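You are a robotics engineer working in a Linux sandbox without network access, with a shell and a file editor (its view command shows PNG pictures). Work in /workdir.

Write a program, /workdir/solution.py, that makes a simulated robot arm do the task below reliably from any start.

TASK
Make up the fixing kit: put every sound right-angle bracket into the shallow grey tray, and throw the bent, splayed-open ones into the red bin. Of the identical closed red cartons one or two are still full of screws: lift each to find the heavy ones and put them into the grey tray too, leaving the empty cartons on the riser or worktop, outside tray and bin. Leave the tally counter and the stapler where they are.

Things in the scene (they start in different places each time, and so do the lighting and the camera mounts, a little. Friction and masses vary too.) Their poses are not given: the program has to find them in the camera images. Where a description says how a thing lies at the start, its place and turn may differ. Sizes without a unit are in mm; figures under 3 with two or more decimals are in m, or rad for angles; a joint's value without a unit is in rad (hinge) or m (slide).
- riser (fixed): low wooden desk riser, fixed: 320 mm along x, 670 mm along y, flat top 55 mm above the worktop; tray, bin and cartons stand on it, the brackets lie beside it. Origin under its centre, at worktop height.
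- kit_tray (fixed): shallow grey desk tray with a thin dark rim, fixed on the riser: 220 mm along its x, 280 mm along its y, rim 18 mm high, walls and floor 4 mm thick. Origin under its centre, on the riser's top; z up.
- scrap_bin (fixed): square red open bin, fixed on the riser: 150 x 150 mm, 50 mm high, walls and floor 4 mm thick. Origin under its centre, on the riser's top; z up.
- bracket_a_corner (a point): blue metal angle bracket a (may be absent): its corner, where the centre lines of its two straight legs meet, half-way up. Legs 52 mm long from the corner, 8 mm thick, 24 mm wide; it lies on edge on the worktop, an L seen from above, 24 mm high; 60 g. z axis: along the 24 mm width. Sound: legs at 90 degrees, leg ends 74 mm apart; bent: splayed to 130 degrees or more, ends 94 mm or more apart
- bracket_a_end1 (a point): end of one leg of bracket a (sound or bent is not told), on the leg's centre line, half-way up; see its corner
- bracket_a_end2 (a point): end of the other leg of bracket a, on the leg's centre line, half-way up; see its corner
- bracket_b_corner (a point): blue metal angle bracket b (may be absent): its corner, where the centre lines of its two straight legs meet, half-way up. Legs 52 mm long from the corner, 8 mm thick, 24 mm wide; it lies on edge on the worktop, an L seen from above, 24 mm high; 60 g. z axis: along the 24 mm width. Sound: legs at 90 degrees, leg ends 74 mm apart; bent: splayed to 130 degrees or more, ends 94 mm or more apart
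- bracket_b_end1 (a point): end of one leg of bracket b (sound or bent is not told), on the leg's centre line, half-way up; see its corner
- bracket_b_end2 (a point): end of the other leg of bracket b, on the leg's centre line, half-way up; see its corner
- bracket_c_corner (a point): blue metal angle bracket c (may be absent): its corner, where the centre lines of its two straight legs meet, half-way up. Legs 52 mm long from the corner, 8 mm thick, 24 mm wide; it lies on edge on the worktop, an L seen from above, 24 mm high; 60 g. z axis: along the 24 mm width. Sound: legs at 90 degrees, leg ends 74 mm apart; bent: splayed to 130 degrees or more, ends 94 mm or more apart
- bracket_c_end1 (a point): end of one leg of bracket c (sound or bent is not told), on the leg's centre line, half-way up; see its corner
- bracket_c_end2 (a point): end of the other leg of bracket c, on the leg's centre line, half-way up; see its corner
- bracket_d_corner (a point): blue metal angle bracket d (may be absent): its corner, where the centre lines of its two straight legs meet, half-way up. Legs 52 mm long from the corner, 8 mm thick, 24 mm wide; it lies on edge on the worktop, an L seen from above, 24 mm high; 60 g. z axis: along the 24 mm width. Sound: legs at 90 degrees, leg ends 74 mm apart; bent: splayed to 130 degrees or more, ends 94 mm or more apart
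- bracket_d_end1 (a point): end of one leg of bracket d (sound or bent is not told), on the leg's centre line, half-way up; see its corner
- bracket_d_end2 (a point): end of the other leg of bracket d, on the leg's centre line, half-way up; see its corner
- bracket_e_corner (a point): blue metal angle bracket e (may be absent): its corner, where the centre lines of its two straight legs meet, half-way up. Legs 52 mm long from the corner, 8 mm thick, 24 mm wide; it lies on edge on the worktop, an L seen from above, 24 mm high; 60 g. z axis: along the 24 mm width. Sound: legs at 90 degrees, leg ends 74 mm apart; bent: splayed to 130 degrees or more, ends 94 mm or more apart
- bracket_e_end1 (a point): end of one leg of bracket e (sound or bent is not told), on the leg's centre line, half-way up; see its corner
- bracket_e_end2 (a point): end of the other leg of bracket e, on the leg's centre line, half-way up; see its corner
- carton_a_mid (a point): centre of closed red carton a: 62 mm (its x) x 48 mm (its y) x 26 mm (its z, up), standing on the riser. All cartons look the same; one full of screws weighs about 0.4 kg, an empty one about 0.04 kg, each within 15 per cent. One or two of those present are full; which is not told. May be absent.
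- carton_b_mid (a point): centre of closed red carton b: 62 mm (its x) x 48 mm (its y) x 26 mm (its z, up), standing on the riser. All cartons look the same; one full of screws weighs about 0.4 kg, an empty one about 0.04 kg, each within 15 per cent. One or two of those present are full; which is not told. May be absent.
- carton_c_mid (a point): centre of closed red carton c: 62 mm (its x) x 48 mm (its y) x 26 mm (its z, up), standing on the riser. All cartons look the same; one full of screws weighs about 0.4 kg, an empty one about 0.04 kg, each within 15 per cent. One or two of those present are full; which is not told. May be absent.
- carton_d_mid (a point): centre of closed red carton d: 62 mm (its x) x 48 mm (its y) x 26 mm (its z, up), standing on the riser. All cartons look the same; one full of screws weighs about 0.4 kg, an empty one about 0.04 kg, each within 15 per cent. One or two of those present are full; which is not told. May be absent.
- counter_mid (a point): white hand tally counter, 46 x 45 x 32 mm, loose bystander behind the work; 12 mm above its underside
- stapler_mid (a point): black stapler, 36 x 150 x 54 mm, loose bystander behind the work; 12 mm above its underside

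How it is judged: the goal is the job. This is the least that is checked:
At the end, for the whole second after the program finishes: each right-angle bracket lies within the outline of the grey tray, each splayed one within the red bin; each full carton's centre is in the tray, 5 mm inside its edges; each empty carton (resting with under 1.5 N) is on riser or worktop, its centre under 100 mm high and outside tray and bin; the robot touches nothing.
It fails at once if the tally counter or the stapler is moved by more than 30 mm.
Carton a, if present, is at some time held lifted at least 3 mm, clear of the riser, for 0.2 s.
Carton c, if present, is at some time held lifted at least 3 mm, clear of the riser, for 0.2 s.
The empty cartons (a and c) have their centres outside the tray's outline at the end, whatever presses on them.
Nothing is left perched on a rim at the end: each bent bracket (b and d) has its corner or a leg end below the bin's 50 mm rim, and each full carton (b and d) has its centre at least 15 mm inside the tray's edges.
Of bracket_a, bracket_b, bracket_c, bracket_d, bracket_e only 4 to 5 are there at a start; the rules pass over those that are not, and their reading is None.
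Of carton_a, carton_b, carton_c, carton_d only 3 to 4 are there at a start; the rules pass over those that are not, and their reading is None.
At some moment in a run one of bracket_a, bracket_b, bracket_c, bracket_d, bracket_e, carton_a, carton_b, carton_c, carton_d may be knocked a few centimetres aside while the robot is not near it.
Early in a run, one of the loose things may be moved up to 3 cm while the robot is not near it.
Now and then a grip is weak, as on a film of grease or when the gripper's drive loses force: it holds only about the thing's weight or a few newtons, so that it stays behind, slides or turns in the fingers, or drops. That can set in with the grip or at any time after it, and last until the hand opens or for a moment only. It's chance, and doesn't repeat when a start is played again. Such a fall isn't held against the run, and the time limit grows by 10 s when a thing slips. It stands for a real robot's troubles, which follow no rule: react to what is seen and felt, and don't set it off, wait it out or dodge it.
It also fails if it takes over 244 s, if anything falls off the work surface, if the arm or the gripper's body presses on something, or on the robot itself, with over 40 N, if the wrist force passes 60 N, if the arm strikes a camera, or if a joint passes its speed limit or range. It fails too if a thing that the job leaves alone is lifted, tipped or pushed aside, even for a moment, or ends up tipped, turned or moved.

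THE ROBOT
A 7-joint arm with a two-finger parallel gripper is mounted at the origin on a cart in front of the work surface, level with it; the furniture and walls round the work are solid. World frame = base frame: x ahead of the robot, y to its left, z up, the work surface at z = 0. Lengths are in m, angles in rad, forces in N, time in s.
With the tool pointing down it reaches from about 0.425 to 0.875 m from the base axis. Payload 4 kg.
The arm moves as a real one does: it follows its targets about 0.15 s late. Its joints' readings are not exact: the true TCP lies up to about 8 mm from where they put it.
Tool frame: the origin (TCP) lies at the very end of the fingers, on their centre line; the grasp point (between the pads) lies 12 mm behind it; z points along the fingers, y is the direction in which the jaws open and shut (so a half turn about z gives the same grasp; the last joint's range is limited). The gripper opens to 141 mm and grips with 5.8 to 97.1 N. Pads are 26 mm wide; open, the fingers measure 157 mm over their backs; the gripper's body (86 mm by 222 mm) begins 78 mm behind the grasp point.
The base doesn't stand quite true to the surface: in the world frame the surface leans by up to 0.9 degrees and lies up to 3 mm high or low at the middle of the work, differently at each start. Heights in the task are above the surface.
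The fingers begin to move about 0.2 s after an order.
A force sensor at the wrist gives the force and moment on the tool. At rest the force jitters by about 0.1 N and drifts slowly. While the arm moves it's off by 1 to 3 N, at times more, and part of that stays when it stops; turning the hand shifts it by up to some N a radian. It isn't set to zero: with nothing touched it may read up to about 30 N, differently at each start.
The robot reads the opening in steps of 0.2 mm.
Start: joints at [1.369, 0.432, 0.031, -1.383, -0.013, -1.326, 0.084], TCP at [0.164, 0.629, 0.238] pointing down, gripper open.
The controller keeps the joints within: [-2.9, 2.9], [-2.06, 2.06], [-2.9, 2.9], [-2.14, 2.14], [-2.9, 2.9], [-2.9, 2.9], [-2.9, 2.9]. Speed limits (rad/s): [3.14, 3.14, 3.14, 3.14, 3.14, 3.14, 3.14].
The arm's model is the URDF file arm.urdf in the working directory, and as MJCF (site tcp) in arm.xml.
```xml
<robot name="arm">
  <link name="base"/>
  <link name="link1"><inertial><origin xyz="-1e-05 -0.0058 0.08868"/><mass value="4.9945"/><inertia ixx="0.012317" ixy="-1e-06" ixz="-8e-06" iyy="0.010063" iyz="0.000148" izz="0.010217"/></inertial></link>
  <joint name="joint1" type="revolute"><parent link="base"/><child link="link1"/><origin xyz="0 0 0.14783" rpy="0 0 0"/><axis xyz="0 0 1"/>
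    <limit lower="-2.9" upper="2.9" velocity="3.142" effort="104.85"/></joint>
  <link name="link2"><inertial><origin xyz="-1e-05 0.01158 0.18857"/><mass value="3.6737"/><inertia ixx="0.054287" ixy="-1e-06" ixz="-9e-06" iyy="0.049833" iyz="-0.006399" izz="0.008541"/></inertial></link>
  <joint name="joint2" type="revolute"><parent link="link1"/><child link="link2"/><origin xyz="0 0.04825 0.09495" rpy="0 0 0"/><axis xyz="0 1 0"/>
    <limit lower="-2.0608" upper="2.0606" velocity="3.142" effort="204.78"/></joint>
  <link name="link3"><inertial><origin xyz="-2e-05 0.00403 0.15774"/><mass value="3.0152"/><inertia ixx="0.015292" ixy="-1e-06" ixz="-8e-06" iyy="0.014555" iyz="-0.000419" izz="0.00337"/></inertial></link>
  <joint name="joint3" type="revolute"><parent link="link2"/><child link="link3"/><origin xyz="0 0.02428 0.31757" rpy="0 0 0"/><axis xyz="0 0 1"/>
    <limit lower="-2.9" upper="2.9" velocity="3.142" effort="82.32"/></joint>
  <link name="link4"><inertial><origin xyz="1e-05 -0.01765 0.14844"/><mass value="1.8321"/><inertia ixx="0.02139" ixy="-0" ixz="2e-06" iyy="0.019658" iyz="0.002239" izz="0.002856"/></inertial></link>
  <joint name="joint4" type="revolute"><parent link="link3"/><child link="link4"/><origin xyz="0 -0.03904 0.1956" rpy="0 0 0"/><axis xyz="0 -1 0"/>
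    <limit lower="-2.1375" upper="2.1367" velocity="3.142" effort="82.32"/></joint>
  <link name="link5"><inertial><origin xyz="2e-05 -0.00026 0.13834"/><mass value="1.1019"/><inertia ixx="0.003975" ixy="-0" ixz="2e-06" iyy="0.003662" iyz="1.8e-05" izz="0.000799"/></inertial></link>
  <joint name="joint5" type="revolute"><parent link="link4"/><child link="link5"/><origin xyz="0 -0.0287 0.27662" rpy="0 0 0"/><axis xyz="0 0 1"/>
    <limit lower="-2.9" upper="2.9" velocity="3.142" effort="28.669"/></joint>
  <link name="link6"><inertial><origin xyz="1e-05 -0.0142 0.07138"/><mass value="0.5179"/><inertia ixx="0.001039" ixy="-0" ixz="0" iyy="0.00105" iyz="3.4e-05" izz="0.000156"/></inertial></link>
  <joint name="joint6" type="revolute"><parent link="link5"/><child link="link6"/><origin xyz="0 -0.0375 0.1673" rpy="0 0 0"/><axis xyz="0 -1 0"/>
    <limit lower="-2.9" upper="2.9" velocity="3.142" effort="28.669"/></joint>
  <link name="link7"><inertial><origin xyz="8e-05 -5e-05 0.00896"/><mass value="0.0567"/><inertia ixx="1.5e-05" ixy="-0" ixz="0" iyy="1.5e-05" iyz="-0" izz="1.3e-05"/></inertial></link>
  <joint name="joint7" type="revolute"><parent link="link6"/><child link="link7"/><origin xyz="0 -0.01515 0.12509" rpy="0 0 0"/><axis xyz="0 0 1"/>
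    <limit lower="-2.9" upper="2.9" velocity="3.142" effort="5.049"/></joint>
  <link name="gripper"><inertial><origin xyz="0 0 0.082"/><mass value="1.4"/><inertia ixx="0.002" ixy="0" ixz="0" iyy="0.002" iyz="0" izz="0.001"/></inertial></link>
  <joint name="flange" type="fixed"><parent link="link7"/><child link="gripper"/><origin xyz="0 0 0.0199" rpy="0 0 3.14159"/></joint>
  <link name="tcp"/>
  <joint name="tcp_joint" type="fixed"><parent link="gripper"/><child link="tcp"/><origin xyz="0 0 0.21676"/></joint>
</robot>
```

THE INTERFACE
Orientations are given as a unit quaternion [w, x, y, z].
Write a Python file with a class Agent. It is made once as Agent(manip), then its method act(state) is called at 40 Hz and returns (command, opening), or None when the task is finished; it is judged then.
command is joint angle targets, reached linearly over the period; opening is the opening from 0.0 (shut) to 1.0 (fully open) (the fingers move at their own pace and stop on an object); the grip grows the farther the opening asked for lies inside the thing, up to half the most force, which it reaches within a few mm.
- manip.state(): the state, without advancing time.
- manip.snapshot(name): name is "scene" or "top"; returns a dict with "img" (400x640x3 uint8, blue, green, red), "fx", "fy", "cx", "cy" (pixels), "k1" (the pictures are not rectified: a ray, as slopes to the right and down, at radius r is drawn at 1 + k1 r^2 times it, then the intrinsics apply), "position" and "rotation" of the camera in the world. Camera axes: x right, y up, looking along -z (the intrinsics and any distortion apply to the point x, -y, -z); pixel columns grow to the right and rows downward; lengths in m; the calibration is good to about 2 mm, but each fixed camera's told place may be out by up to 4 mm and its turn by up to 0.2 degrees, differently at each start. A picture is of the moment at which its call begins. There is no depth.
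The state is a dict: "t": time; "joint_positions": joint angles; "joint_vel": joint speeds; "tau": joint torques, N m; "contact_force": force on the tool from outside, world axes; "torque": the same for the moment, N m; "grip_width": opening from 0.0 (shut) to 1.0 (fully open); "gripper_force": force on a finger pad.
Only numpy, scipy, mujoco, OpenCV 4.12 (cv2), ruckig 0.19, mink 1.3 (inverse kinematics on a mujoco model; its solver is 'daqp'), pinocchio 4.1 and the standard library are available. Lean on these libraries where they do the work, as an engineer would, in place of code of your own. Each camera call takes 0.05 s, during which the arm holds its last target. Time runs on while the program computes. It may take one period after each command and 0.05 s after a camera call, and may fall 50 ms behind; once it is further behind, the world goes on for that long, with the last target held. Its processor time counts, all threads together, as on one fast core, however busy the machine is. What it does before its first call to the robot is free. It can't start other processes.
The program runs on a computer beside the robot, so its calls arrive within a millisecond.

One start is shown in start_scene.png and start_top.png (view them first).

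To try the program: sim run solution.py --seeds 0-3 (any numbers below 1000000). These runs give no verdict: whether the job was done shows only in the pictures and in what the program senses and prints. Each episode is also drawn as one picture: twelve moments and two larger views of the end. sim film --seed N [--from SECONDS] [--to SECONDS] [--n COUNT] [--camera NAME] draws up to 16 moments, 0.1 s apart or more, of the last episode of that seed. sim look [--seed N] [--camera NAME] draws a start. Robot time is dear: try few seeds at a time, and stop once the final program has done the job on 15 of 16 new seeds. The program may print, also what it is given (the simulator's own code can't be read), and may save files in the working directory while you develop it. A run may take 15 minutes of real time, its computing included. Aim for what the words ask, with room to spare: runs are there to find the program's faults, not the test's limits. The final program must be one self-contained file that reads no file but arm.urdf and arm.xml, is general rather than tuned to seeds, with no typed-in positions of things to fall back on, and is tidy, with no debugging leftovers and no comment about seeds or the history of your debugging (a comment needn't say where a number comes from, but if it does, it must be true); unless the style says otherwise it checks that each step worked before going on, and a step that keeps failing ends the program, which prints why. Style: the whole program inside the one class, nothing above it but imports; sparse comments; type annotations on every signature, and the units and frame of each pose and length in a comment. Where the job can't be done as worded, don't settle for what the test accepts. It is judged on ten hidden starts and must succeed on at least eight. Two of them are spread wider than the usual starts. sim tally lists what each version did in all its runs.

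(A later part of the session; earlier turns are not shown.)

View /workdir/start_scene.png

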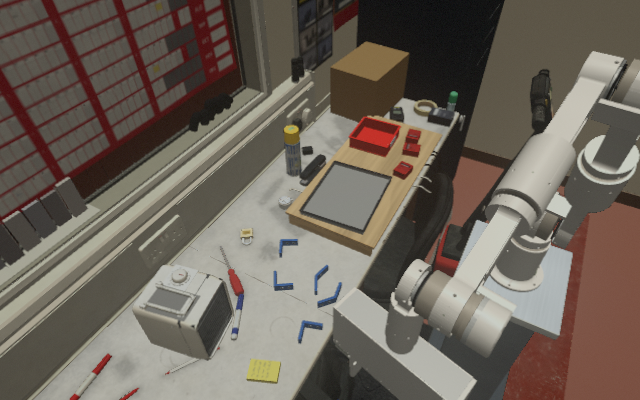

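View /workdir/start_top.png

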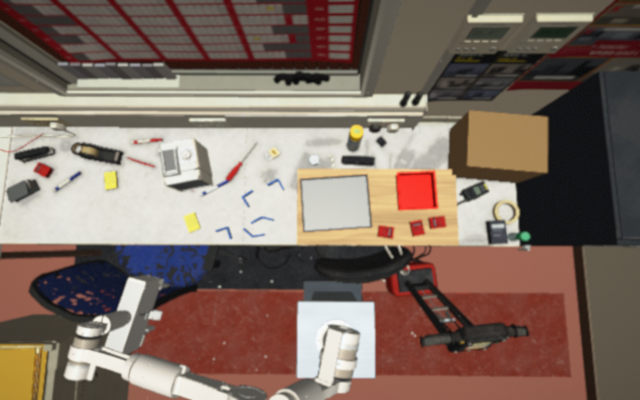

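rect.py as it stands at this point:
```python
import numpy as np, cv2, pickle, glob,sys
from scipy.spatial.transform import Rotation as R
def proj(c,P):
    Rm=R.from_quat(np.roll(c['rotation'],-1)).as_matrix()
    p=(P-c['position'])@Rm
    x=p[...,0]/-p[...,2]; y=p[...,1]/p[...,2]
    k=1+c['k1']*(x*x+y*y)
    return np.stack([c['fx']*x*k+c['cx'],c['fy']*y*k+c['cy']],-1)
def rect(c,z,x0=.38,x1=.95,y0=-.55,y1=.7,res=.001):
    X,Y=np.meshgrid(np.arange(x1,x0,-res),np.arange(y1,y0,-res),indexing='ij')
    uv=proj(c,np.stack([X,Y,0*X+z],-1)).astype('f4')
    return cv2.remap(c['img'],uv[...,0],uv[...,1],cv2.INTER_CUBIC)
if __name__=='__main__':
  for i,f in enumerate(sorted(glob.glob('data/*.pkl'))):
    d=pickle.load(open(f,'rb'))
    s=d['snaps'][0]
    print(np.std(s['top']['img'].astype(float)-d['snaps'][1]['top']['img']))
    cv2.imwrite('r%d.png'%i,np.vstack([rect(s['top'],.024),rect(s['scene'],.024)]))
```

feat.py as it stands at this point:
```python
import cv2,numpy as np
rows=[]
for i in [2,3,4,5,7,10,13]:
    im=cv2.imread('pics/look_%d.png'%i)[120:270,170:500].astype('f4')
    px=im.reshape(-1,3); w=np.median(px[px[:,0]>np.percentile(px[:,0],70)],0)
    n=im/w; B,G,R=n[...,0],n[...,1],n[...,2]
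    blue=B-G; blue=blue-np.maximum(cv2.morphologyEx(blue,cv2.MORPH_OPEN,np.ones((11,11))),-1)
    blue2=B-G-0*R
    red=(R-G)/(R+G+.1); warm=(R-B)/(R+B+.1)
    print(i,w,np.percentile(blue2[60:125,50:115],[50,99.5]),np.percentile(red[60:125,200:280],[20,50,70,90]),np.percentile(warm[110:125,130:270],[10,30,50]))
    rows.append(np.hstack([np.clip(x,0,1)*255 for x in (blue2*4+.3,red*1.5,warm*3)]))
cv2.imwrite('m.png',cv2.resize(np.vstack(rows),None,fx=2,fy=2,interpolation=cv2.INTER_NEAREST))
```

```bash
cd /workdir; cat > solution.py <<'E'
from dataclasses import dataclass, field
from typing import Any, Callable, Generator, Optional

import cv2
import mink
import mujoco
import numpy as np
import ruckig
from scipy.interpolate import PchipInterpolator
from scipy.ndimage import map_coordinates
from scipy.optimize import least_squares, linear_sum_assignment
from scipy.spatial.transform import Rotation
from scipy.special import ndtr


class Agent:
    """Sorts brackets and cartons: look from above, move one thing, look again."""

    # Lengths are in m, angles in rad, forces in N, times in s; world frame unless noted.
    # A box is [x, y, yaw, half length, half width] as the top camera places it.
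    # A pose is [x, y, z, yaw of the jaw axis] of the downward TCP, by the joint readings.
    # Floors and heights are measured up from the worktop.
    Steps = Generator[None, None, Any]

    PERIOD = 0.025  # s
    TIME_LIMIT = 244.0  # s
    SLIP_ALLOWANCE = 10.0  # s
    MAX_FAILURES = 5

    RISER_HALF, RISER_TOP = (0.160, 0.335), 0.055  # m
    TRAY_HALF, TRAY_TOP = (0.110, 0.140), 0.073  # m
    BIN_HALF, BIN_TOP = (0.075, 0.075), 0.105  # m
    WALL = 0.004  # m
    LEG, LEG_THICKNESS = 0.052, 0.008  # m
    CARTON_HALF = (0.031, 0.024)  # m
    HEIGHT = {"bracket": 0.024, "carton": 0.026}  # m
    TOPPLED_HEIGHT = 0.06  # m
    GRIP_WIDTHS = {"bracket": (0.008, 0.024), "carton": (0.026, 0.048, 0.062)}  # m
    COUNTS = {"bracket": (4, 5), "carton": (3, 4)}
    EMPTY_BELOW, FULL_ABOVE = 1.4, 2.6  # N

    STROKE = 0.141  # m
    PAD_HALF = (0.004, 0.013)  # m, along and across the jaw axis
    BODY_HALF, BODY_RISE = (0.111, 0.043), 0.090  # m, along and across it; above the TCP
    RELEASE_GAP = 0.008  # m, at each finger
    AMPLE_GAP = 0.016  # m
    MIN_REACH = 0.45  # m from the base axis
    MAX_TWIST = 2.5  # rad of the last joint
    TRAVEL_HEIGHT = 0.18  # m
    LIFT = 0.055  # m
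    TOUCH_FORCE, BUMP_FORCE = 5.0, 22.0  # N

    CELL, MAP_ORIGIN, MAP_SHAPE = 0.002, (0.30, -0.72), (320, 760)  # m, m, cells
    PATCH_CELL, BLUR = 0.003, 0.004  # m
    TALL = 0.3  # m, the height given to clutter that the hand must keep away from

    @dataclass(eq=False)
    class Thing:
        kind: str
        boxes: np.ndarray  # one box per leg or body
        floor: float  # m
        height: float  # m above its floor
        toppled: bool
        label: Optional[str]  # sound, bent, full or empty
        seen: bool = True
        weights: list = field(default_factory=list)  # N
        failed_grasps: list = field(default_factory=list)

        @property
        def centre(self) -> np.ndarray:  # [x, y], m
            return self.boxes[:, :2].mean(axis=0)

    @dataclass
    class Grasp:
        xy: np.ndarray  # m, as the top camera places it
        yaw: float  # rad, of the jaw axis
        opening: float  # m
        score: float  # m of clearance, less penalties

    @dataclass
    class Estimate:
        """Kalman filter for the coefficients of a linear model of an error in m."""

        mean: np.ndarray
        cov: np.ndarray

        def update(self, row: np.ndarray, value: float, noise: float) -> None:
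            variance = row @ self.cov @ row + noise**2
            surprise = value - row @ self.mean
            if surprise**2 < 3.5**2 * variance:
                gain = self.cov @ row / variance
                self.mean = self.mean + gain * surprise
                self.cov = self.cov - np.outer(gain, row @ self.cov)

    class Miss(Exception):
        """One attempt failed and may be repeated."""

    class Stop(Exception):
        """The job can't be finished."""

    def __init__(self, manip: Any) -> None:
        self.manip = manip
        model = mujoco.MjModel.from_xml_path("arm.xml")
        self.arm, self.sensed = mink.Configuration(model), mink.Configuration(model)
        self.tcp_task = mink.FrameTask("tcp", "site", position_cost=1.0, orientation_cost=0.3)
        self.elbow_task = mink.PostureTask(model, cost=np.eye(7)[2] * 0.02 + 1e-4)
        self.elbow_task.set_target(np.zeros(7))
        self.limits = [mink.ConfigurationLimit(model, min_distance_from_limits=0.03)]

        self.cells = self._grid(np.array(self.MAP_ORIGIN), self.MAP_SHAPE, self.CELL)
        self.templates = {kind: self._make_templates(kind) for kind in self.HEIGHT}
        # What to add to a seen position to reach it: x and y, then z, each linear in x and y.
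        self.shift = self.Estimate(np.zeros(6), np.diag(np.tile([0.006, 0.008, 0.008], 2) ** 2))
        self.level = self.Estimate(np.zeros(3), np.diag(np.array([0.008, 0.015, 0.015]) ** 2))

        self.things: list[Agent.Thing] = []
        self.decoys: Optional[list[np.ndarray]] = None  # [x, y], m
        self.released: Optional[tuple[Agent.Thing, np.ndarray]] = None  # with the pose then
        self.held: Optional[float] = None  # m, width of what is in the hand
        self.opening = self.STROKE  # m
        self.slips = 0
        self.steps = self._run()

    def act(self, state: dict) -> Optional[tuple[np.ndarray, float]]:
        self.state = state
        try:
            next(self.steps)
        except StopIteration:
            return None
        return self.arm.q, self.opening / self.STROKE

    # ---- The job ----

    def _run(self) -> Steps:
        joints = self.state["joint_positions"]
        self.arm.update(joints)
        self.pose = self._sensed_pose()
        self.park = self.pose.copy()
        self.zero_twist = self.pose[3] - self._bearing(self.pose) + joints[6]  # rad
        try:
            self._find_fixtures()
            self._look()
            yield from self._probe_tray()
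            yield from self._sort()
            self._check_complete()
            print("Done:", ", ".join(f"{t.label} {t.kind}" for t in self.things))
        except (self.Stop, self.Miss) as reason:
            print(f"Stopped: {reason}")
            yield from self._withdraw()

    def _sort(self) -> Steps:
        quiet_looks = 0
        while quiet_looks < 2:
            yield from self._wait(0.25)
            self._look()
            todo = [t for t in self.things if t.seen and not self._is_placed(t)]
            quiet_looks = 0 if todo else quiet_looks + 1
            if not todo:
                continue
            if self.state["t"] > self.TIME_LIMIT + self.SLIP_ALLOWANCE * self.slips - 10:
                raise self.Stop(f"out of time with {len(todo)} things left")
            thing, grasp = self._choose(todo)
            try:
                yield from self._handle(thing, grasp)
            except self.Miss as miss:
                thing.failed_grasps.append(grasp)
                print(f"{self.state['t']:.0f} s, {thing.kind}: {miss}")
                if len(thing.failed_grasps) >= self.MAX_FAILURES:
                    raise self.Stop(f"a {thing.kind} keeps failing: {miss}")
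            yield from self._withdraw()

    def _is_placed(self, thing: Thing) -> bool:
        if thing.label is None:
            return False
        if thing.label == "empty":
            return all(self._depth(thing.centre, box) < -0.015 for box in (self.tray, self.bin))
        return self._depth(self._cover(thing.boxes), self._container(thing)).min() > 0.001

    def _container(self, thing: Thing) -> np.ndarray:
        return {"bent": self.bin, "empty": self.riser}.get(thing.label, self.tray)

    def _check_complete(self) -> None:
        for kind, (fewest, _) in self.COUNTS.items():
            found = sum(t.kind == kind and t.seen for t in self.things)
            if found < max(fewest, sum(t.kind == kind for t in self.things)):
                raise self.Stop(f"a {kind} can't be seen; the {found} in view are in place")
        if not any(t.label == "full" for t in self.things):
            raise self.Stop("no carton weighed enough to be full")

    def _probe_tray(self) -> Steps:
        floor = self.RISER_TOP + self.WALL
        self.opening = 0.03
        yaw = self._untwisted(self.tray, self.tray[2] + np.pi / 2)
        yield from self._approach(self._pose_at(self.tray[:2], floor + 0.03, yaw))
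        if not (yield from self._touch(floor - 0.025)):
            raise self.Stop("the tray's floor isn't where it was seen")
        self.level.update(self._basis(self.tray[:2]), self._sensed_pose()[2] - floor, 0.001)
        yield from self._withdraw()

    def _handle(self, thing: Thing, grasp: Grasp) -> Steps:
        grasp.yaw = self._untwisted(grasp.xy, grasp.yaw)
        tare = yield from self._pick(thing, grasp)
        if thing.kind == "carton":
            yield from self._weigh(thing, tare)
        if thing.label is None or self._is_placed(thing):
            yield from self._set_down(thing, grasp.xy, thing.floor)
            return
        xy, yaw = self._plan_place(thing, grasp)
        floor = self._floor_at(xy)
        yield from self._carry(thing, grasp, xy, yaw)
        yield from self._set_down(thing, xy, floor)
        thing.failed_grasps.append(grasp)
        if len(thing.failed_grasps) > self.MAX_FAILURES:
            raise self.Stop(f"a {thing.kind} doesn't stay where it is put")

    def _pick(self, thing: Thing, grasp: Grasp) -> Steps:
        """Grips and lifts the thing; returns the empty hand's vertical force reading."""
        self.opening = grasp.opening
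        reach = self._cover(self._place(self._fingers(grasp.opening), grasp.xy, grasp.yaw), 0.02)
        hover = max(self._sample(self.heights, reach).max(), thing.floor + thing.height) + 0.018
        yield from self._approach(self._pose_at(grasp.xy, hover, grasp.yaw))
        tare = yield from self._mean_force(0.35 if thing.kind == "carton" else 0.05)

        floor = self._pose_at(grasp.xy, thing.floor, grasp.yaw)[2]  # m, z of the pose
        if (yield from self._touch(floor - 0.018)):
            touched = self._sensed_pose()[2]
            if touched - floor > thing.height - 0.007:
                raise self.Miss("a finger landed on top of something")
            self.level.update(self._basis(grasp.xy), touched - thing.floor, 0.0015)
            self._aim_height(touched + 0.003)
            yield from self._wait(0.1)

        yield from self._set_opening(0.0)
        width = self._width()
        if min(abs(width - w) for w in self.GRIP_WIDTHS[thing.kind]) > 0.004:
            yield from self._set_opening(grasp.opening)
            raise self.Miss(f"the fingers shut to {width * 1000:.0f} mm")
        self.held, self.load = width, thing
        yield from self._move_up(self.pose[2] + self.LIFT, 0.12)
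        return tare

    def _weigh(self, carton: Thing, tare: float) -> Steps:
        yield from self._wait(0.45)
        carton.weights.append(tare - (yield from self._mean_force(0.4)))
        weight = np.median(carton.weights)
        if self.EMPTY_BELOW < weight < self.FULL_ABOVE and len(carton.weights) < 3:
            carton.label = None
        else:
            carton.label = "full" if weight > (self.EMPTY_BELOW + self.FULL_ABOVE) / 2 else "empty"

    def _carry(self, thing: Thing, grasp: Grasp, xy: np.ndarray, yaw: float) -> Steps:
        route = self._plan_route(thing, np.r_[grasp.xy, grasp.yaw], np.r_[xy, yaw])
        below = self._sample(self._without(thing), route[:, None, :2] + self._cover(
            np.array([[0.0, 0.0, 0.0, 0.06, 0.06]])))
        height = np.where(below < self.TALL, below, 0.0).max() + 0.022  # m
        poses = np.array([self._pose_at(p[:2], height, p[2]) for p in route])
        if poses[0, 2] > self.pose[2]:
            yield from self._move_up(poses[0, 2], 0.15)
        poses[:, 2] += np.linspace(self.pose[2] - poses[0, 2], 0.0, len(poses))
        yield from self._follow(poses, 0.35, 0.9)

    def _set_down(self, thing: Thing, xy: np.ndarray, floor: float) -> Steps:
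        if not (yield from self._touch(self._pose_at(xy, floor, 0.0)[2] - 0.012)):
            raise self.Miss("nothing was felt on setting it down")
        pose = self._sensed_pose()
        self._aim_height(pose[2] + 0.001)
        yield from self._let_go()
        self.released = (thing, pose)

    def _let_go(self) -> Steps:
        opening = self.held + 2 * self.RELEASE_GAP
        self._forget_load()
        yield from self._set_opening(opening)

    def _forget_load(self) -> None:
        xy = self._sensed_pose()[:2]
        self.load.boxes[:, :2] += xy - self._shift_at(xy) - self.load.centre
        self.held = None

    def _withdraw(self) -> Steps:
        if self.held is not None:
            try:
                yield from self._touch(-0.015)
                yield from self._let_go()
            except self.Miss as miss:
                print(miss)
        self.opening = max(self.opening, self._width())
        if self.pose[2] < self.TRAVEL_HEIGHT:
            yield from self._move_up(self.TRAVEL_HEIGHT, 0.35, np.inf)
        yield from self._swing(self.park, np.inf)

    # ---- Planning ----

    def _choose(self, todo: list[Thing]) -> tuple[Thing, Grasp]:
        """Roomiest grasp first; on a tie, the thing that would later cross the others."""
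        grasps = [self._plan_grasp(thing) for thing in todo]
        merits = [
            grasp.score
            + {"bent": 0.002, "sound": 0.0}.get(thing.label, 0.001)
            - 0.001 * np.linalg.norm(thing.centre - self.tray[:2])
            for thing, grasp in zip(todo, grasps)
        ]
        best = int(np.argmax(merits))
        return todo[best], grasps[best]

    def _grasp_sites(self, thing: Thing) -> list[tuple[np.ndarray, float, float, float]]:
        """Each is [x, y] (m), jaw yaw (rad), width to be gripped (m) and a penalty (m)."""
        sites = []
        for x, y, yaw, half_length, half_width in thing.boxes:
            faces = [(yaw + np.pi / 2, 2 * half_width, yaw, 0.0)]
            slides = (0.0, -0.006, 0.006)  # m along the face from its middle
            if thing.kind == "carton":
                faces.append((yaw, 2 * half_length, yaw + np.pi / 2, 0.0005))
            elif not thing.toppled:
                slides = (0.009, 0.005, 0.013, 0.018)
            sites += [
                (np.array([x, y]) + slide * self._unit(along), jaw, width,
                 penalty + 0.3 * abs(slide - slides[0]))
                for jaw, width, along, penalty in faces for slide in slides
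            ]
        return sites

    def _plan_grasp(self, thing: Thing) -> Grasp:
        step = thing.floor + 0.008  # m, anything higher is in the fingers' way
        finger_room = self._room(self.heights < step)
        sweep_room = self._room(self._without(thing) < step)
        body_room = self._room(self.heights < thing.floor + self.BODY_RISE - 0.003)
        body = self._cover(np.array([[0.0, 0.0, 0.0, *self.BODY_HALF]]))
        grasps = []
        for xy, yaw, width, penalty in self._grasp_sites(thing):
            over = self._turn(body, yaw) + xy
            body_gap = self._sample(body_room, over).min()
            penalty += 0.004 * (self._sample(self.clutter, over).max() > 0)
            for margin in np.arange(0.005, 0.022, 0.002):
                opening = width + 2 * margin
                fingers = self._cover(self._place(self._fingers(opening), xy, yaw))
                sweep = self._cover(np.array([[*xy, yaw, opening / 2, self.PAD_HALF[1]]]))
                gap = min(self._sample(finger_room, fingers).min(), margin, body_gap,
                          self._sample(sweep_room, sweep).min() + 0.003, self.AMPLE_GAP)
                repeats = sum(
                    np.linalg.norm(old.xy - xy) < 0.015 and abs(np.sin(old.yaw - yaw)) < 0.3
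                    for old in thing.failed_grasps
                )
                score = gap - penalty - 0.003 * repeats - 0.01 * margin
                grasps.append(self.Grasp(xy, yaw, opening, score))
        return grasps[int(np.argmax([grasp.score for grasp in grasps]))]

    def _plan_place(self, thing: Thing, grasp: Grasp) -> tuple[np.ndarray, float]:
        """A free spot, packed from the container's right side: TCP [x, y] (m) and jaw yaw."""
        container = self._container(thing)
        floor = self.RISER_TOP + (0.0 if container is self.riser else self.WALL)
        heights = self._without(thing)
        free = (self._depth(self.cells, container) > 0) & (np.abs(heights - floor) < 0.002)
        room = self._room(free)
        body_room = self._room(heights < floor + self.BODY_RISE - 0.003)
        # Tool-centred points, x along the jaw axis.
        load = self._turn(self._cover(thing.boxes) - grasp.xy, -grasp.yaw)
        shape = np.vstack([load, self._cover(self._fingers(self.held + 2 * self.RELEASE_GAP))])
        body = self._cover(np.array([[0.0, 0.0, 0.0, *self.BODY_HALF]]), step=0.03)
        spots = self.cells[::4, ::4][free[::4, ::4]]
        spots = spots[np.linalg.norm(spots, axis=1) > self.MIN_REACH]
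        ample = 0.014 if container is self.bin else 0.024  # m
        best = (-np.inf, grasp.xy, grasp.yaw)
        for yaw in grasp.yaw + np.radians(np.arange(-180, 181, 15)):
            if abs(self._twist(container, yaw)) > self.MAX_TWIST - 0.2:
                continue
            gap = self._sample(room, spots[:, None] + self._turn(shape, yaw)).min(axis=1)
            body_gap = self._sample(body_room, spots[:, None] + self._turn(body, yaw)).min(axis=1)
            extent = spots[:, 1] + self._turn(load, yaw)[:, 1].max()
            if container is self.riser:
                extent = np.linalg.norm(spots - grasp.xy, axis=1)
            score = (np.minimum(np.minimum(gap, body_gap), ample) - 0.06 * extent
                     - 0.01 * np.abs(spots[:, 0] - container[0]) * (container is self.bin)
                     + 0.004 * np.abs(spots[:, 0] - container[0]) * (container is self.tray)
                     - 0.0004 * abs(yaw - grasp.yaw))
            if score.max() > best[0]:
                best = (score.max(), spots[score.argmax()], yaw)
        return best[1], best[2]

    def _plan_route(self, thing: Thing, start: np.ndarray, end: np.ndarray) -> np.ndarray:
        """Rows of [x, y, jaw yaw] (m, rad) over ground where a drop would do least harm."""
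        heights = self._without(thing)
        body_room = self._room(heights < self.TALL)
        thing_room = self._room(heights < self.TRAY_TOP + 0.004)
        bin_room = -self._depth(self.cells, self.bin)
        body = self._cover(np.array([[0.0, 0.0, 0.0, *self.BODY_HALF]]), step=0.03)
        front = self.riser[0] - self.riser[3]
        knots, best = np.array([0.0, 0.25, 0.7, 1.0]), (np.inf, None)
        for lane in [None, *np.arange(front + 0.06, self.riser[0] + 0.1, 0.015)]:
            points = start + knots[:, None] * (end - start)
            if lane is not None:
                points[1:3, 0] = lane
            route = PchipInterpolator(knots, points)(np.linspace(0.0, 1.0, 40))
            xy = route[:, :2]
            over = np.array([self._turn(body, yaw) + (x, y) for x, y, yaw in route])
            risk = (
                1.0
                + 3000 * np.maximum(0.02 - self._sample(body_room, over).min(axis=1), 0)
                + 60 * np.maximum(0.045 - self._sample(thing_room, xy), 0)
                + 150 * np.maximum(front + 0.09 - xy[:, 0], 0)
                + 300 * np.maximum(0.045 - self._sample(bin_room, xy), 0) * (thing.label != "bent")
            )
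            cost = risk[1:] @ np.linalg.norm(np.diff(xy, axis=0), axis=1)
            if cost < best[0]:
                best = (cost, route)
        return best[1]

    def _fingers(self, opening: float) -> np.ndarray:
        """Tool-centred boxes, x along the jaw axis; opening in m."""
        x = opening / 2 + self.PAD_HALF[0]
        return np.array([[side * x, 0.0, 0.0, *self.PAD_HALF] for side in (-1, 1)])

    def _without(self, thing: Optional[Thing]) -> np.ndarray:
        """Map of heights (m) with that thing left out."""
        heights = self.ground.copy()
        for other in self.things:
            if other is not thing and other.seen:
                heights = np.maximum(heights, self._mask(other.boxes) * (other.floor + other.height))
        return heights

    def _room(self, free: np.ndarray) -> np.ndarray:
        """Map of the signed distance (m) to the nearest cell that isn't free."""
        inside, outside = (
            cv2.distanceTransform(m.astype(np.uint8), cv2.DIST_L2, 5) for m in (free, ~free))
        return np.where(free, inside - 0.5, 0.5 - outside) * self.CELL

    # ---- Vision ----

    def _snap(self) -> None:
        self.camera = self.manip.snapshot("top")
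        image = self.camera["img"].astype(np.float32)
        samples = self._view(image, self.cells[::5, ::5], 0.0).reshape(-1, 3)
        white = np.median(samples[samples[:, 0] >= np.percentile(samples[:, 0], 70)], axis=0)
        self.image = image / white.astype(np.float32)
        blue, green, red = cv2.split(self.image)
        self.woodness = green - blue
        self.redness = red - green - 0.6 * self.woodness
        ridge = cv2.morphologyEx(blue - green, cv2.MORPH_TOPHAT, self._disc(13))
        self.blueness = np.minimum(ridge, blue - green + 0.04)

    def _pixels(self, xy: np.ndarray, z: float) -> np.ndarray:
        """Column and row at which points [x, y] at height z (m) are drawn."""
        camera = self.camera
        turn = Rotation.from_quat(np.roll(camera["rotation"], -1)).as_matrix()
        local = (xy - camera["position"][:2]) @ turn[:2] + (z - camera["position"][2]) * turn[2]
        slope = local[..., :2] / local[..., 2:] * (-1, 1)
        slope *= 1 + camera["k1"] * (slope**2).sum(axis=-1, keepdims=True)
        return slope * (camera["fx"], camera["fy"]) + (camera["cx"], camera["cy"])

    def _view(self, image: np.ndarray, grid: np.ndarray, z: float) -> np.ndarray:
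        return cv2.remap(image, self._pixels(grid, z).astype(np.float32), None, cv2.INTER_LINEAR)

    def _lean(self, xy: np.ndarray, z: float) -> np.ndarray:
        """Apparent [x, y] displacement per unit of height of a point at [x, y], z (m)."""
        return (xy - self.camera["position"][:2]) / (self.camera["position"][2] - z)

    def _find_fixtures(self) -> None:
        self._snap()
        wood = self._view(self.woodness, self.cells, self.RISER_TOP) > 0.14
        window = tuple(round(2 * half / self.CELL) for half in self.RISER_HALF[::-1])
        share = cv2.blur(wood.astype(np.float32), window, borderType=cv2.BORDER_CONSTANT)
        if share.max() < 0.3:
            raise self.Stop("the riser can't be seen")
        centre = self.cells[share > share.max() - 1e-3].mean(axis=0)
        self.riser = np.array([*centre, 0.0, *self.RISER_HALF])

        grey = (self.woodness < 0.14) & (self.redness < 0.12)
        self.tray = self._fit_fixture("tray", grey, self.TRAY_HALF, self.TRAY_TOP)
        red = self.redness > 0.4 * np.percentile(
            self._view(self.redness, self.cells, self.RISER_TOP)[self._mask([self.riser])], 95)
        self.bin = self._fit_fixture("bin", red, self.BIN_HALF, self.BIN_TOP)

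        corners = self._corners(self.bin + (0, 0, 0, 0.005, 0.005))
        outline = np.vstack([self._pixels(corners, z) for z in (self.RISER_TOP, self.BIN_TOP)])
        self.off_bin = np.ones(self.image.shape[:2], np.float32)
        cv2.fillConvexPoly(self.off_bin, cv2.convexHull(np.int32(outline * 16)), 0.0, shift=4)

    def _fit_fixture(self, name: str, mask: np.ndarray, half: tuple, top: float) -> np.ndarray:
        """The box of a container with those half sizes and that rim height (m)."""
        middle = (self.RISER_TOP + top) / 2
        seen = self._view(mask.astype(np.float32), self.cells, middle)
        seen *= self._depth(self.cells, self.riser) > -0.01
        solid = cv2.morphologyEx(np.uint8(seen > 0.5), cv2.MORPH_OPEN, self._disc(45))
        count, labels, stats, _ = cv2.connectedComponentsWithStats(solid)
        if count < 2:
            raise self.Stop(f"the {name} can't be seen")
        blob = np.uint8(labels == 1 + stats[1:, cv2.CC_STAT_AREA].argmax())
        centre, size, degrees = cv2.minAreaRect(self.cells[blob > 0].astype(np.float32))
        yaw = np.radians(degrees) + (np.pi / 2 if size[0] > size[1] else 0.0)
        near = cv2.dilate(blob, self._disc(25))[::2, ::2] > 0
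        points, values = self.cells[::2, ::2][near], seen[::2, ::2][near]
        lean = self._lean(np.array(centre), middle) * (top - self.RISER_TOP)

        def misfit(pose: np.ndarray) -> np.ndarray:  # [x, y, yaw], m and rad
            return self._render(np.array([[*pose, *half]]), points, lean) - values

        fit = least_squares(misfit, [*centre, yaw], x_scale=[1, 1, 10], max_nfev=15)
        if 2 * fit.cost > 0.15 * values @ values:
            raise self.Stop(f"what was taken for the {name} has the wrong shape")
        return np.array([*fit.x, *half])

    def _floor_at(self, xy: np.ndarray) -> float:
        if max(self._depth(xy, self.tray), self._depth(xy, self.bin)) > 0:
            return self.RISER_TOP + self.WALL
        return self.RISER_TOP if self._depth(xy, self.riser) > 0 else 0.0

    def _look(self) -> None:
        self._snap()
        found = {kind: self._detect(kind) for kind in self.HEIGHT}
        if self.decoys is None:
            self.decoys = [t.centre for things in found.values() for t in things if t.toppled]
        for kind, things in found.items():
            self._track(kind, [
                t for t in things
                if not (t.toppled and any(np.linalg.norm(t.centre - d) < 0.02 for d in self.decoys))
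            ])
        self._learn_shift()
        self._map_ground()
        self.heights = self._without(None)

    def _detect(self, kind: str) -> list[Thing]:
        x, y = np.moveaxis(self.cells - self.riser[:2], -1, 0)
        zone = (x > -self.riser[3] - 0.005) & (y > -self.riser[4] - 0.07)
        if kind == "bracket":
            colour, threshold, visible = self.blueness, 0.1, np.ones_like(self.off_bin)
            zone &= (x < self.riser[3]) | ((y > self.riser[4] + 0.02) & (x < self.riser[3] + 0.1))
        else:
            colour, threshold, visible = self.redness * self.off_bin, 0.15, self.off_bin
            zone &= (x < self.riser[3]) & (y < self.riser[4] + 0.07)
        count, labels = cv2.connectedComponents(np.uint8(colour > threshold))
        plane = self.RISER_TOP + self.HEIGHT[kind] / 2
        pixels = self._pixels(self.cells, plane).astype(np.float32)
        owners = cv2.remap(labels.astype(np.float32), pixels, None, cv2.INTER_NEAREST).astype(int)
        inside = np.bincount(owners[zone], minlength=count)
        total = np.bincount(labels.ravel(), minlength=count)
        things = []
        for label in np.flatnonzero((inside * self.CELL**2 > 4e-4) & (total < 1500)):
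            points = self.cells[owners == label]
            if inside[label] < 0.6 * len(points):
                continue
            floor = self._floor_at(points.mean(axis=0))
            middle = floor + self.HEIGHT[kind] / 2
            points = points + self._lean(points, plane) * (plane - middle)
            low = points.min(axis=0) - 0.015
            shape = np.ceil((points.max(axis=0) + 0.015 - low) / self.PATCH_CELL).astype(int)
            grid = self._grid(low, tuple(shape), self.PATCH_CELL)
            own = np.uint8(labels == label)
            others = cv2.dilate(np.uint8(labels > 0) - own, self._disc(3))
            values = np.maximum(colour, 0) * cv2.dilate(own, self._disc(5))
            if kind == "carton":
                values = np.minimum(values, np.percentile(colour[own > 0], 60))
            patch = self._view(values / np.percentile(values[own > 0], 90), grid, middle)
            weight = self._view(visible * (1 - others), grid, middle)
            things += self._explain(kind, grid, patch * weight, weight, floor)
        return things

    def _shape(self, kind: str, params: np.ndarray) -> np.ndarray:
        """Boxes from [x, y, yaw] per carton or [corner x, y, yaw of each leg] per bracket."""
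        if kind == "carton":
            return np.array([[*p, *self.CARTON_HALF] for p in params.reshape(-1, 3)])
        half = self.LEG_THICKNESS / 2
        return np.array([
            [*(p[:2] + self._unit(yaw) * (self.LEG - half) / 2), yaw, (self.LEG + half) / 2, half]
            for p in params.reshape(-1, 4) for yaw in p[2:]
        ])

    def _make_templates(self, kind: str) -> list[tuple[np.ndarray, np.ndarray]]:
        if kind == "carton":
            reach, turns = 15, [[a] for a in range(0, 180, 10)]
        else:
            reach, turns = 21, [[a, a + b] for a in range(0, 360, 12) for b in (90, 132, 150)]
        grid = self._grid(np.full(2, -reach * self.PATCH_CELL), (2 * reach + 1,) * 2,
                          self.PATCH_CELL)
        templates = []
        for turn in np.radians(turns):
            image = self._render(self._shape(kind, np.r_[0, 0, turn]), grid, np.zeros(2))
            templates.append((turn, np.float32(image / image.max())))
        return templates

    def _proposals(self, kind: str, grid: np.ndarray, patch: np.ndarray) -> list[np.ndarray]:
        """Distinct shape parameters that would account for most of the patch, best first."""
        gains, params = [], []
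        for turn, template in self.templates[kind]:
            gain = cv2.filter2D(np.float32(patch), -1, template, borderType=cv2.BORDER_CONSTANT)
            gains.append(2 * gain.max() - (template**2).sum())
            params.append(np.r_[grid.reshape(-1, 2)[gain.argmax()], turn])
        chosen: list[np.ndarray] = []
        for index in np.argsort(gains)[::-1]:
            scaled = [(params[index] - p) / np.r_[0.012, 0.012, [0.5] * (len(p) - 2)] for p in chosen]
            if len(chosen) < 4 and all(np.abs(s).max() > 1 for s in scaled):
                chosen.append(params[index])
        return chosen

    def _explain(self, kind: str, grid: np.ndarray, patch: np.ndarray, weight: np.ndarray,
                 floor: float) -> list[Thing]:
        """Fits a patch of colour with one or more things lying on that floor (m)."""
        height = self.HEIGHT[kind]
        lean = self._lean(grid.mean(axis=(0, 1)), floor) * height
        norm = np.linalg.norm(patch)

        def rest(boxes: np.ndarray) -> np.ndarray:
            model = self._render(boxes, grid, lean) * weight
            return patch - model * np.clip((model * patch).sum() / (model**2 + 1e-9).sum(), 0.6, 1.6)

        def refine(shape: Callable, start: np.ndarray, **options: Any) -> tuple[float, np.ndarray]:
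            def misfit(params: np.ndarray) -> np.ndarray:
                return rest(shape(params)).ravel() / norm

            fit = least_squares(misfit, start, x_scale="jac", max_nfev=15, ftol=1e-3, **options)
            return 2 * fit.cost, fit.x

        def upright(params: np.ndarray) -> np.ndarray:
            return self._shape(kind, params)

        area = (patch > 0.5).sum() / (self.templates[kind][0][1] > 0.5).sum()
        error, count, params = np.inf, 1, np.zeros(0)
        for first in self._proposals(kind, grid, patch):
            trial = first
            for number in range(1, min(int(area + 0.5), self.COUNTS[kind][1]) + 1 or 2):
                if number > 1:
                    trial = np.r_[trial, self._proposals(kind, grid, rest(upright(trial)))[0]]
                trial_error, trial = refine(upright, trial)
                if trial_error + 0.02 * number < error + 0.02 * count:
                    error, count, params = trial_error, number, trial
                if error < 0.04:
                    break
            if error < 0.04:
                break

        if error > 0.03 and area < 3:
            centre, size, degrees = cv2.minAreaRect(np.float32(grid[patch > 0.5 * patch.max()]))
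            yaw = np.radians(degrees) + (np.pi / 2 if size[1] > size[0] else 0.0)
            bounds = ([-np.inf] * 3 + [0.015, 0.004], [np.inf] * 3 + [0.055, 0.02])
            bar_error, bar = refine(np.atleast_2d, np.r_[centre, yaw, 0.03, 0.012], bounds=bounds)
            if bar_error < 0.7 * error or error > 0.25:
                return [self.Thing(kind, bar[None], floor, self.TOPPLED_HEIGHT, True, None)]
        things = []
        for p in params.reshape(count, -1):
            label = None
            if kind == "bracket":
                label = "sound" if np.cos(p[3] - p[2]) > np.cos(np.radians(110)) else "bent"
            things.append(self.Thing(kind, upright(p), floor, height, False, label))
        return things

    def _render(self, boxes: np.ndarray, points: np.ndarray, lean: np.ndarray) -> np.ndarray:
        """Blurred silhouette at points [x, y] of boxes whose tops are displaced by lean (m)."""
        image = np.zeros(points.shape[:-1])
        for box in boxes:
            local = self._turn(points - box[:2], -box[2])
            half = box[3:] + np.abs(self._turn(lean, -box[2])) / 2
            cover = ndtr((half - local) / self.BLUR) - ndtr((-half - local) / self.BLUR)
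            image = image + cover[..., 0] * cover[..., 1] * (1 - image)
        return image

    def _track(self, kind: str, found: list[Thing]) -> None:
        known = [t for t in self.things if t.kind == kind]
        moves = np.array([[np.linalg.norm(a.centre - b.centre) for b in found] for a in known])
        moves = moves.reshape(len(known), len(found))
        # The root favours one long move over several short ones.
        pairs = list(zip(*linear_sum_assignment(np.sqrt(moves) + [0.1 * t.toppled for t in found])))
        moved = [known[i] for i, j in pairs if moves[i, j] > 0.025]
        for thing in known:
            thing.seen = False
        for i, j in pairs:
            old, new = known[i], found[j]
            old.boxes, old.floor, old.height = new.boxes, new.floor, new.height
            old.toppled, old.seen, old.label = new.toppled, True, new.label or old.label
        if kind == "carton" and len(moved) > 1:
            for thing in moved:
                thing.label, thing.weights = None, []
        matched = {j for _, j in pairs}
        self.things += [t for j, t in enumerate(found) if j not in matched and not t.toppled]

    def _learn_shift(self) -> None:
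        """What was just released lay centred between the jaws: a fix along the jaw axis."""
        if self.released is None:
            return
        (thing, pose), self.released = self.released, None
        if not thing.seen or thing.toppled:
            return
        axis = self._unit(pose[3])
        for box in thing.boxes:
            turn = box[2] - pose[3]
            skew = abs(np.sin(2 * turn)) / 2 if thing.kind == "carton" else abs(np.cos(turn))
            if skew < 0.08 and np.linalg.norm(box[:2] - pose[:2]) < 0.03:
                row = np.kron(axis, self._basis(pose[:2]))
                self.shift.update(row, (pose[:2] - box[:2]) @ axis, 0.0015)

    def _map_ground(self) -> None:
        """Maps the heights (m) of all but the brackets and cartons."""
        x, y = np.moveaxis(self.cells - self.riser[:2], -1, 0)
        clutter = self._view(self.image.min(axis=2), self.cells, self.RISER_TOP / 2) < 0.55
        clutter &= (x > 0.015 - self.riser[3]) & (self._depth(self.cells, self.riser) < -0.016)
        for thing in self.things:
            clutter &= ~self._mask(thing.boxes + (0, 0, 0, 0.02, 0.02))
        self.clutter = np.float32(clutter)
        bulky = cv2.morphologyEx(self.clutter, cv2.MORPH_OPEN, np.ones((35, 35)))
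        bulky = cv2.dilate(bulky, self._disc(9)) > 0
        behind = (x > self.riser[3] + 0.04) & (np.abs(y) < self.riser[4])

        self.ground = self.clutter * 0.03
        self.ground[self._mask([self.riser])] = self.RISER_TOP
        for box, top in ((self.tray, self.TRAY_TOP), (self.bin, self.BIN_TOP)):
            depth = self._depth(self.cells, box)
            self.ground[depth > 0] = top
            self.ground[depth > self.WALL] = self.RISER_TOP + self.WALL
        self.ground[bulky | behind] = self.TALL

    # ---- Plane geometry (m, rad) ----

    @staticmethod
    def _unit(yaw: float) -> np.ndarray:
        return np.array([np.cos(yaw), np.sin(yaw)])

    @staticmethod
    def _bearing(point: np.ndarray) -> float:
        return np.arctan2(point[1], point[0])

    @staticmethod
    def _turn(points: np.ndarray, yaw: float) -> np.ndarray:
        return points @ np.array([[np.cos(yaw), np.sin(yaw)], [-np.sin(yaw), np.cos(yaw)]])

    @staticmethod
    def _grid(origin: np.ndarray, shape: tuple, cell: float) -> np.ndarray:
        return origin + np.stack(np.indices(shape), axis=-1) * cell

    @staticmethod
    def _disc(cells: int) -> np.ndarray:
        return cv2.getStructuringElement(cv2.MORPH_ELLIPSE, (cells, cells))

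    def _place(self, boxes: np.ndarray, xy: np.ndarray, yaw: float) -> np.ndarray:
        return np.c_[self._turn(boxes[:, :2], yaw) + xy, boxes[:, 2] + yaw, boxes[:, 3:]]

    def _corners(self, box: np.ndarray) -> np.ndarray:
        signs = np.array([[1, 1], [-1, 1], [-1, -1], [1, -1]])
        return self._turn(signs * box[3:], box[2]) + box[:2]

    def _cover(self, boxes: np.ndarray, grow: float = 0.0, step: float = 0.009) -> np.ndarray:
        """Points [x, y] that cover the boxes, edges included."""
        points = []
        for box in boxes:
            axes = [np.linspace(-h, h, int(np.ceil(2 * h / step)) + 1) for h in box[3:] + grow]
            local = np.stack(np.meshgrid(*axes), axis=-1).reshape(-1, 2)
            points.append(self._turn(local, box[2]) + box[:2])
        return np.vstack(points)

    def _depth(self, points: np.ndarray, box: np.ndarray) -> np.ndarray:
        """How far inside the box's outline the points lie."""
        slack = box[3:] - np.abs(self._turn(points - box[:2], -box[2]))
        return np.minimum(slack[..., 0], slack[..., 1])

    def _mask(self, boxes: Any) -> np.ndarray:
        mask = np.zeros(self.MAP_SHAPE, np.uint8)
        for box in boxes:
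            corners = (self._corners(box) - self.MAP_ORIGIN) / self.CELL
            cv2.fillConvexPoly(mask, np.int32(corners[:, ::-1] * 16), 1, shift=4)
        return mask > 0

    def _sample(self, values: np.ndarray, points: np.ndarray) -> np.ndarray:
        index = np.moveaxis((points - self.MAP_ORIGIN) / self.CELL, -1, 0)
        return map_coordinates(values, index, order=0, mode="nearest")

    def _basis(self, xy: np.ndarray) -> np.ndarray:
        return np.r_[1.0, xy - self.tray[:2]]

    def _shift_at(self, xy: np.ndarray) -> np.ndarray:
        return self.shift.mean.reshape(2, 3) @ self._basis(xy)

    def _pose_at(self, xy: np.ndarray, height: float, yaw: float) -> np.ndarray:
        """The pose that reaches a seen [x, y] at a height above the worktop."""
        return np.r_[xy + self._shift_at(xy), height + self.level.mean @ self._basis(xy), yaw]

    def _twist(self, point: np.ndarray, yaw: float) -> float:
        return yaw - self._bearing(point) - self.zero_twist

    def _untwisted(self, point: np.ndarray, yaw: float) -> float:
        return yaw - np.pi * np.round(self._twist(point, yaw) / np.pi)

    # ---- Motion ----

    def _sensed_pose(self) -> np.ndarray:
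        self.sensed.update(self.state["joint_positions"])
        frame = self.sensed.get_transform_frame_to_world("tcp", "site")
        return np.r_[frame.translation(), self._bearing(frame.rotation().as_matrix()[:, 1])]

    def _width(self) -> float:  # m
        return self.state["grip_width"] * self.STROKE

    def _aim(self, pose: np.ndarray) -> None:
        self.pose = pose
        c, s = self._unit(pose[3])
        turn = mink.SO3.from_matrix(np.array([[-s, c, 0.0], [c, s, 0.0], [0.0, 0.0, -1.0]]))
        self.tcp_task.set_target(mink.SE3.from_rotation_and_translation(turn, pose[:3]))
        for _ in range(2):
            step = mink.solve_ik(self.arm, [self.tcp_task, self.elbow_task], 1.0, "daqp",
                                 damping=1e-5, limits=self.limits)
            self.arm.integrate_inplace(step, 1.0)

    def _aim_height(self, z: float) -> None:  # m, z of the pose
        self._aim(np.r_[self.pose[:2], z, self.pose[3]])

    def _tick(self) -> Steps:
        yield
        if self.held is not None and self._width() < 0.4 * self.held:
            self.slips += 1
            self._forget_load()
            raise self.Miss("it slipped from the fingers")

    def _wait(self, seconds: float) -> Steps:
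        for _ in range(round(seconds / self.PERIOD)):
            yield from self._tick()

    def _mean_force(self, seconds: float) -> Steps:
        readings = []
        for _ in range(round(seconds / self.PERIOD)):
            yield from self._tick()
            readings.append(self.state["contact_force"][2])
        return float(np.mean(readings))

    def _set_opening(self, opening: float) -> Steps:  # m
        self.opening = opening
        yield from self._wait(0.3)
        for _ in range(20):
            before = self._width()
            yield from self._wait(0.075)
            if abs(self._width() - before) < 0.0005:
                return

    def _timed(self, poses: np.ndarray, speed: float, acceleration: float) -> np.ndarray:
        """One pose per period along a path; speed in m/s, acceleration in m/s^2."""
        path = np.vstack([self.pose, poses])
        gaps = np.linalg.norm(np.diff(path, axis=0) * (1, 1, 1, 0.25), axis=1)
        along = np.r_[0.0, np.cumsum(gaps + 1e-7)]
        request = ruckig.InputParameter(1)
        request.target_position, request.max_velocity = [along[-1]], [speed]
        request.max_acceleration, request.max_jerk = [acceleration], [8 * acceleration]
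        trajectory = ruckig.Trajectory(1)
        ruckig.Ruckig(1).calculate(request, trajectory)
        times = np.arange(1, trajectory.duration / self.PERIOD + 2) * self.PERIOD
        done = [trajectory.at_time(min(t, trajectory.duration))[0][0] for t in times]
        return np.stack([np.interp(done, along, column) for column in path.T], axis=1)

    def _follow(self, poses: np.ndarray, speed: float, acceleration: float,
                limit: float = BUMP_FORCE) -> Steps:
        """Follows a path, and backs off if the wrist force changes by over limit (N)."""
        rest, trail = self.state["contact_force"], [self.pose]
        for pose in self._timed(poses, speed, acceleration):
            self._aim(pose)
            trail.append(pose)
            yield from self._tick()
            if np.linalg.norm(self.state["contact_force"] - rest) > limit:
                yield from self._follow(np.array(trail[:-12:-1]), speed, 2 * acceleration, np.inf)
                raise self.Miss("the hand bumped into something")

    def _move_up(self, z: float, speed: float, limit: float = BUMP_FORCE) -> Steps:  # m, m/s, N
        yield from self._follow(np.r_[self.pose[:2], z, self.pose[3]][None], speed, 1.2, limit)

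    def _swing(self, goal: np.ndarray, limit: float = BUMP_FORCE) -> Steps:
        """Moves to a pose along an arc round the base."""
        ends = [(np.hypot(*p[:2]), self._bearing(p), *p[2:]) for p in (self.pose, goal)]
        radius, bearing, z, yaw = np.linspace(*ends, 60).T
        poses = np.c_[radius * np.cos(bearing), radius * np.sin(bearing), z, yaw]
        yield from self._follow(poses[1:], 0.9, 1.6, limit)

    def _approach(self, hover: np.ndarray) -> Steps:
        yield from self._swing(np.r_[hover[:2], self.TRAVEL_HEIGHT, hover[3]])
        yield from self._follow(hover[None], 0.25, 1.0)
        yield from self._wait(0.3)

    def _touch(self, lowest: float) -> Steps:
        """Descends until contact, but not below lowest (m, z of the pose); True on contact."""
        rest = yield from self._mean_force(0.15)
        goal = np.r_[self.pose[:2], lowest, self.pose[3]][None]
        for _ in range(4):
            for pose in np.vstack([self._timed(goal, 0.035, 0.4), goal.repeat(8, axis=0)]):
                self._aim(pose)
                yield from self._tick()
                if self.state["contact_force"][2] - rest > self.TOUCH_FORCE:
                    break
            else:
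                return False
            self._aim_height(self._sensed_pose()[2])
            yield from self._wait(0.1)
            if (yield from self._mean_force(0.075)) - rest > self.TOUCH_FORCE / 2:
                return True
        return True
E
cat > off.py <<'E'
import numpy as np, cv2, pickle, glob, time, sys
from solution import Agent
class M:
    def __init__(s,c): s.c=c
    def snapshot(s,n): return s.c
def draw(a,extra=[]):
    g=a._grid(np.array([.34,-.6]),(520,1300),.001)
    im=a._view(a.camera['img'],g,.068); im0=a._view(a.camera['img'],g,.012)
    k=int((a.riser[1]+.345+.6)*1000); im[:,k:]=im0[:,k:]
    def box(b,c): cv2.polylines(im,[np.int32((a._corners(b)-(.34,-.6))[:,::-1]*1000)],True,c,1)
    for b in (a.riser,a.tray,a.bin): box(b,(0,255,0))
    for t in a.things:
        for b in t.boxes: box(b,{'sound':(0,200,0),'bent':(0,0,255)}.get(t.label,(255,255,0)) if not t.toppled else (255,0,255))
    for b in extra: box(b,(0,0,0))
    tall=cv2.resize(np.uint8(a.ground[20:280,60:710]>.2),(1300,520))>0; im[tall]=im[tall]*.6+(80,0,0)
    return im[::-1,::-1]
def cams():
    ds=[pickle.load(open(f,'rb'))['snaps'][0]['top'] for f in sorted(glob.glob('data/*.pkl'))]
    yield from ds
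    for i in [2,3,4,5,6,7,9,10,11,12,13,14]:
        im=cv2.imread('pics/look_%d.png'%i); c=dict(ds[0]); c['img']=im
        # approximate camera: warp onto a picture whose camera is known
        sift=cv2.SIFT_create(); k1,d1=sift.detectAndCompute(im,None); k2,d2=sift.detectAndCompute(ds[0]['img'],None)
        m=[x for x,y in cv2.BFMatcher().knnMatch(d1,d2,k=2) if x.distance<.75*y.distance and 120<k1[x.queryIdx].pt[1]<260]
        H,_=cv2.estimateAffine2D(np.float32([k1[x.queryIdx].pt for x in m]),np.float32([k2[x.trainIdx].pt for x in m]),ransacReprojThreshold=1.5)
        c['img']=cv2.warpAffine(im,H,(640,400),flags=cv2.INTER_CUBIC); yield c
if __name__=='__main__':
  ims=[]
  for c in cams():
    a=Agent(M(c)); t=time.process_time(); a._find_fixtures(); t1=time.process_time(); a._look(); t2=time.process_time()
    gs=[a._plan_grasp(x) for x in a.things]; t3=time.process_time()
    print('%.2f %.2f %.2f'%(t1-t,t2-t1,t3-t2),a.riser[:2].round(3),[(x.label,round(g.score*1e3),round(np.degrees(np.arccos(np.cos(x.boxes[0,2]-x.boxes[-1,2]))))) for x,g in zip(a.things,gs)],np.round(a.decoys,2).tolist())
    ims.append(draw(a,[b for g in gs for b in a._place(a._fingers(g.opening),g.xy,g.yaw)]))
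  ims.append(ims[0])
  for k in range(2): cv2.imwrite('o%d.png'%k,cv2.resize(np.vstack([np.hstack(ims[i:i+2]) for i in range(8*k,8*k+8,2)]),None,fx=.75,fy=.75,interpolation=cv2.INTER_AREA))
E
OMP_NUM_THREADS=1 python3 off.py
```

```text
0.15 0.61 0.14 [ 0.546 -0.165] [('sound', 15, 93), ('bent', 16, 130), ('sound', 15, 91), ('bent', 16, 138), ('sound', 15, 91), (None, 16, 0), (None, 16, 0), (None, 15, 0)] [[0.65, 0.5]]
0.14 0.55 0.10 [ 0.55  -0.168] [('sound', 16, 92), ('bent', 16, 131), ('sound', 15, 91), ('sound', 16, 93), (None, 16, 0), (None, 16, 0)] [[0.66, 0.5], [0.58, -0.41]]
0.14 0.49 0.12 [ 0.551 -0.17 ] [('sound', 16, 93), ('sound', 15, 92), ('sound', 15, 93), ('bent', 16, 133), (None, 15, 0), (None, 15, 0), (None, 16, 0)] [[0.66, 0.49]]
0.13 0.54 0.13 [ 0.546 -0.166] [('sound', 15, 91), ('sound', 16, 94), ('bent', 16, 138), ('sound', 16, 94), (None, 16, 0), (None, 16, 0), (None, 15, 0), (None, 16, 0)] [[0.65, 0.5]]
0.12 0.51 0.12 [ 0.546 -0.159] [('sound', 15, 91), ('sound', 16, 95), ('bent', 16, 129), ('sound', 16, 94), (None, 16, 0), (None, 16, 0), (None, 16, 0)] [[0.65, 0.5]]
0.11 0.61 0.16 [ 0.545 -0.162] [('bent', 16, 131), ('bent', 8, 140), ('sound', 16, 92), ('sound', 16, 93), ('sound', 10, 94), (None, 14, 0), (None, 16, 0), (None, 16, 0), (None, 16, 0)] [[0.65, 0.5]]
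0.12 0.49 0.11 [ 0.545 -0.162] [('bent', 16, 132), ('bent', 16, 138), ('sound', 11, 93), ('sound', 15, 91), (None, 15, 0), (None, 16, 0), (None, 16, 0)] [[0.65, 0.5]]
0.12 0.62 0.15 [ 0.546 -0.158] [('bent', 16, 132), ('bent', 16, 142), ('sound', 15, 90), ('sound', 16, 95), ('sound', 15, 92), (None, 16, 0), (None, 14, 0), (None, 16, 0), (None, 16, 0)] [[0.65, 0.5]]
0.11 0.50 0.12 [ 0.544 -0.157] [('sound', 15, 92), ('sound', 16, 93), ('bent', 16, 140), ('sound', 16, 91), (None, 16, 0), (None, 16, 0), (None, 16, 0)] [[0.65, 0.5]]
0.13 0.54 0.12 [ 0.546 -0.159] [('bent', 16, 139), ('sound', 16, 93), ('bent', 16, 132), ('sound', 16, 93), (None, 14, 0), (None, 16, 0), (None, 16, 0)] [[0.65, 0.5]]
0.13 0.40 0.11 [ 0.546 -0.164] [('sound', 16, 93), ('bent', 16, 132), ('bent', 16, 140), ('sound', 13, 93), (None, 15, 0), (None, 16, 0), (None, 16, 0)] [[0.65, 0.5]]
0.12 0.59 0.14 [ 0.547 -0.156] [('sound', 11, 89), ('bent', 16, 137), ('sound', 16, 93), ('bent', 16, 130), (None, 15, 0), (None, 10, 0), (None, 16, 0), (None, 16, 0)] [[0.65, 0.51]]
0.13 0.54 0.12 [ 0.545 -0.162] [('bent', 16, 129), ('sound', 15, 93), ('sound', 16, 93), ('sound', 16, 92), (None, 16, 0), (None, 16, 0), (None, 16, 0)] [[0.65, 0.5]]
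0.15 0.41 0.12 [ 0.545 -0.164] [('sound', 16, 93), ('sound', 16, 92), ('bent', 16, 132), ('sound', 16, 93), (None, 16, 0), (None, 16, 0), (None, 16, 0)] [[0.65, 0.5]]
0.13 0.43 0.14 [ 0.545 -0.162] [('bent', 16, 139), ('bent', 16, 132), ('sound', 16, 95), ('sound', 15, 92), (None, 14, 0), (None, 16, 0), (None, 15, 0), (None, 15, 0)] [[0.65, 0.5]]
```

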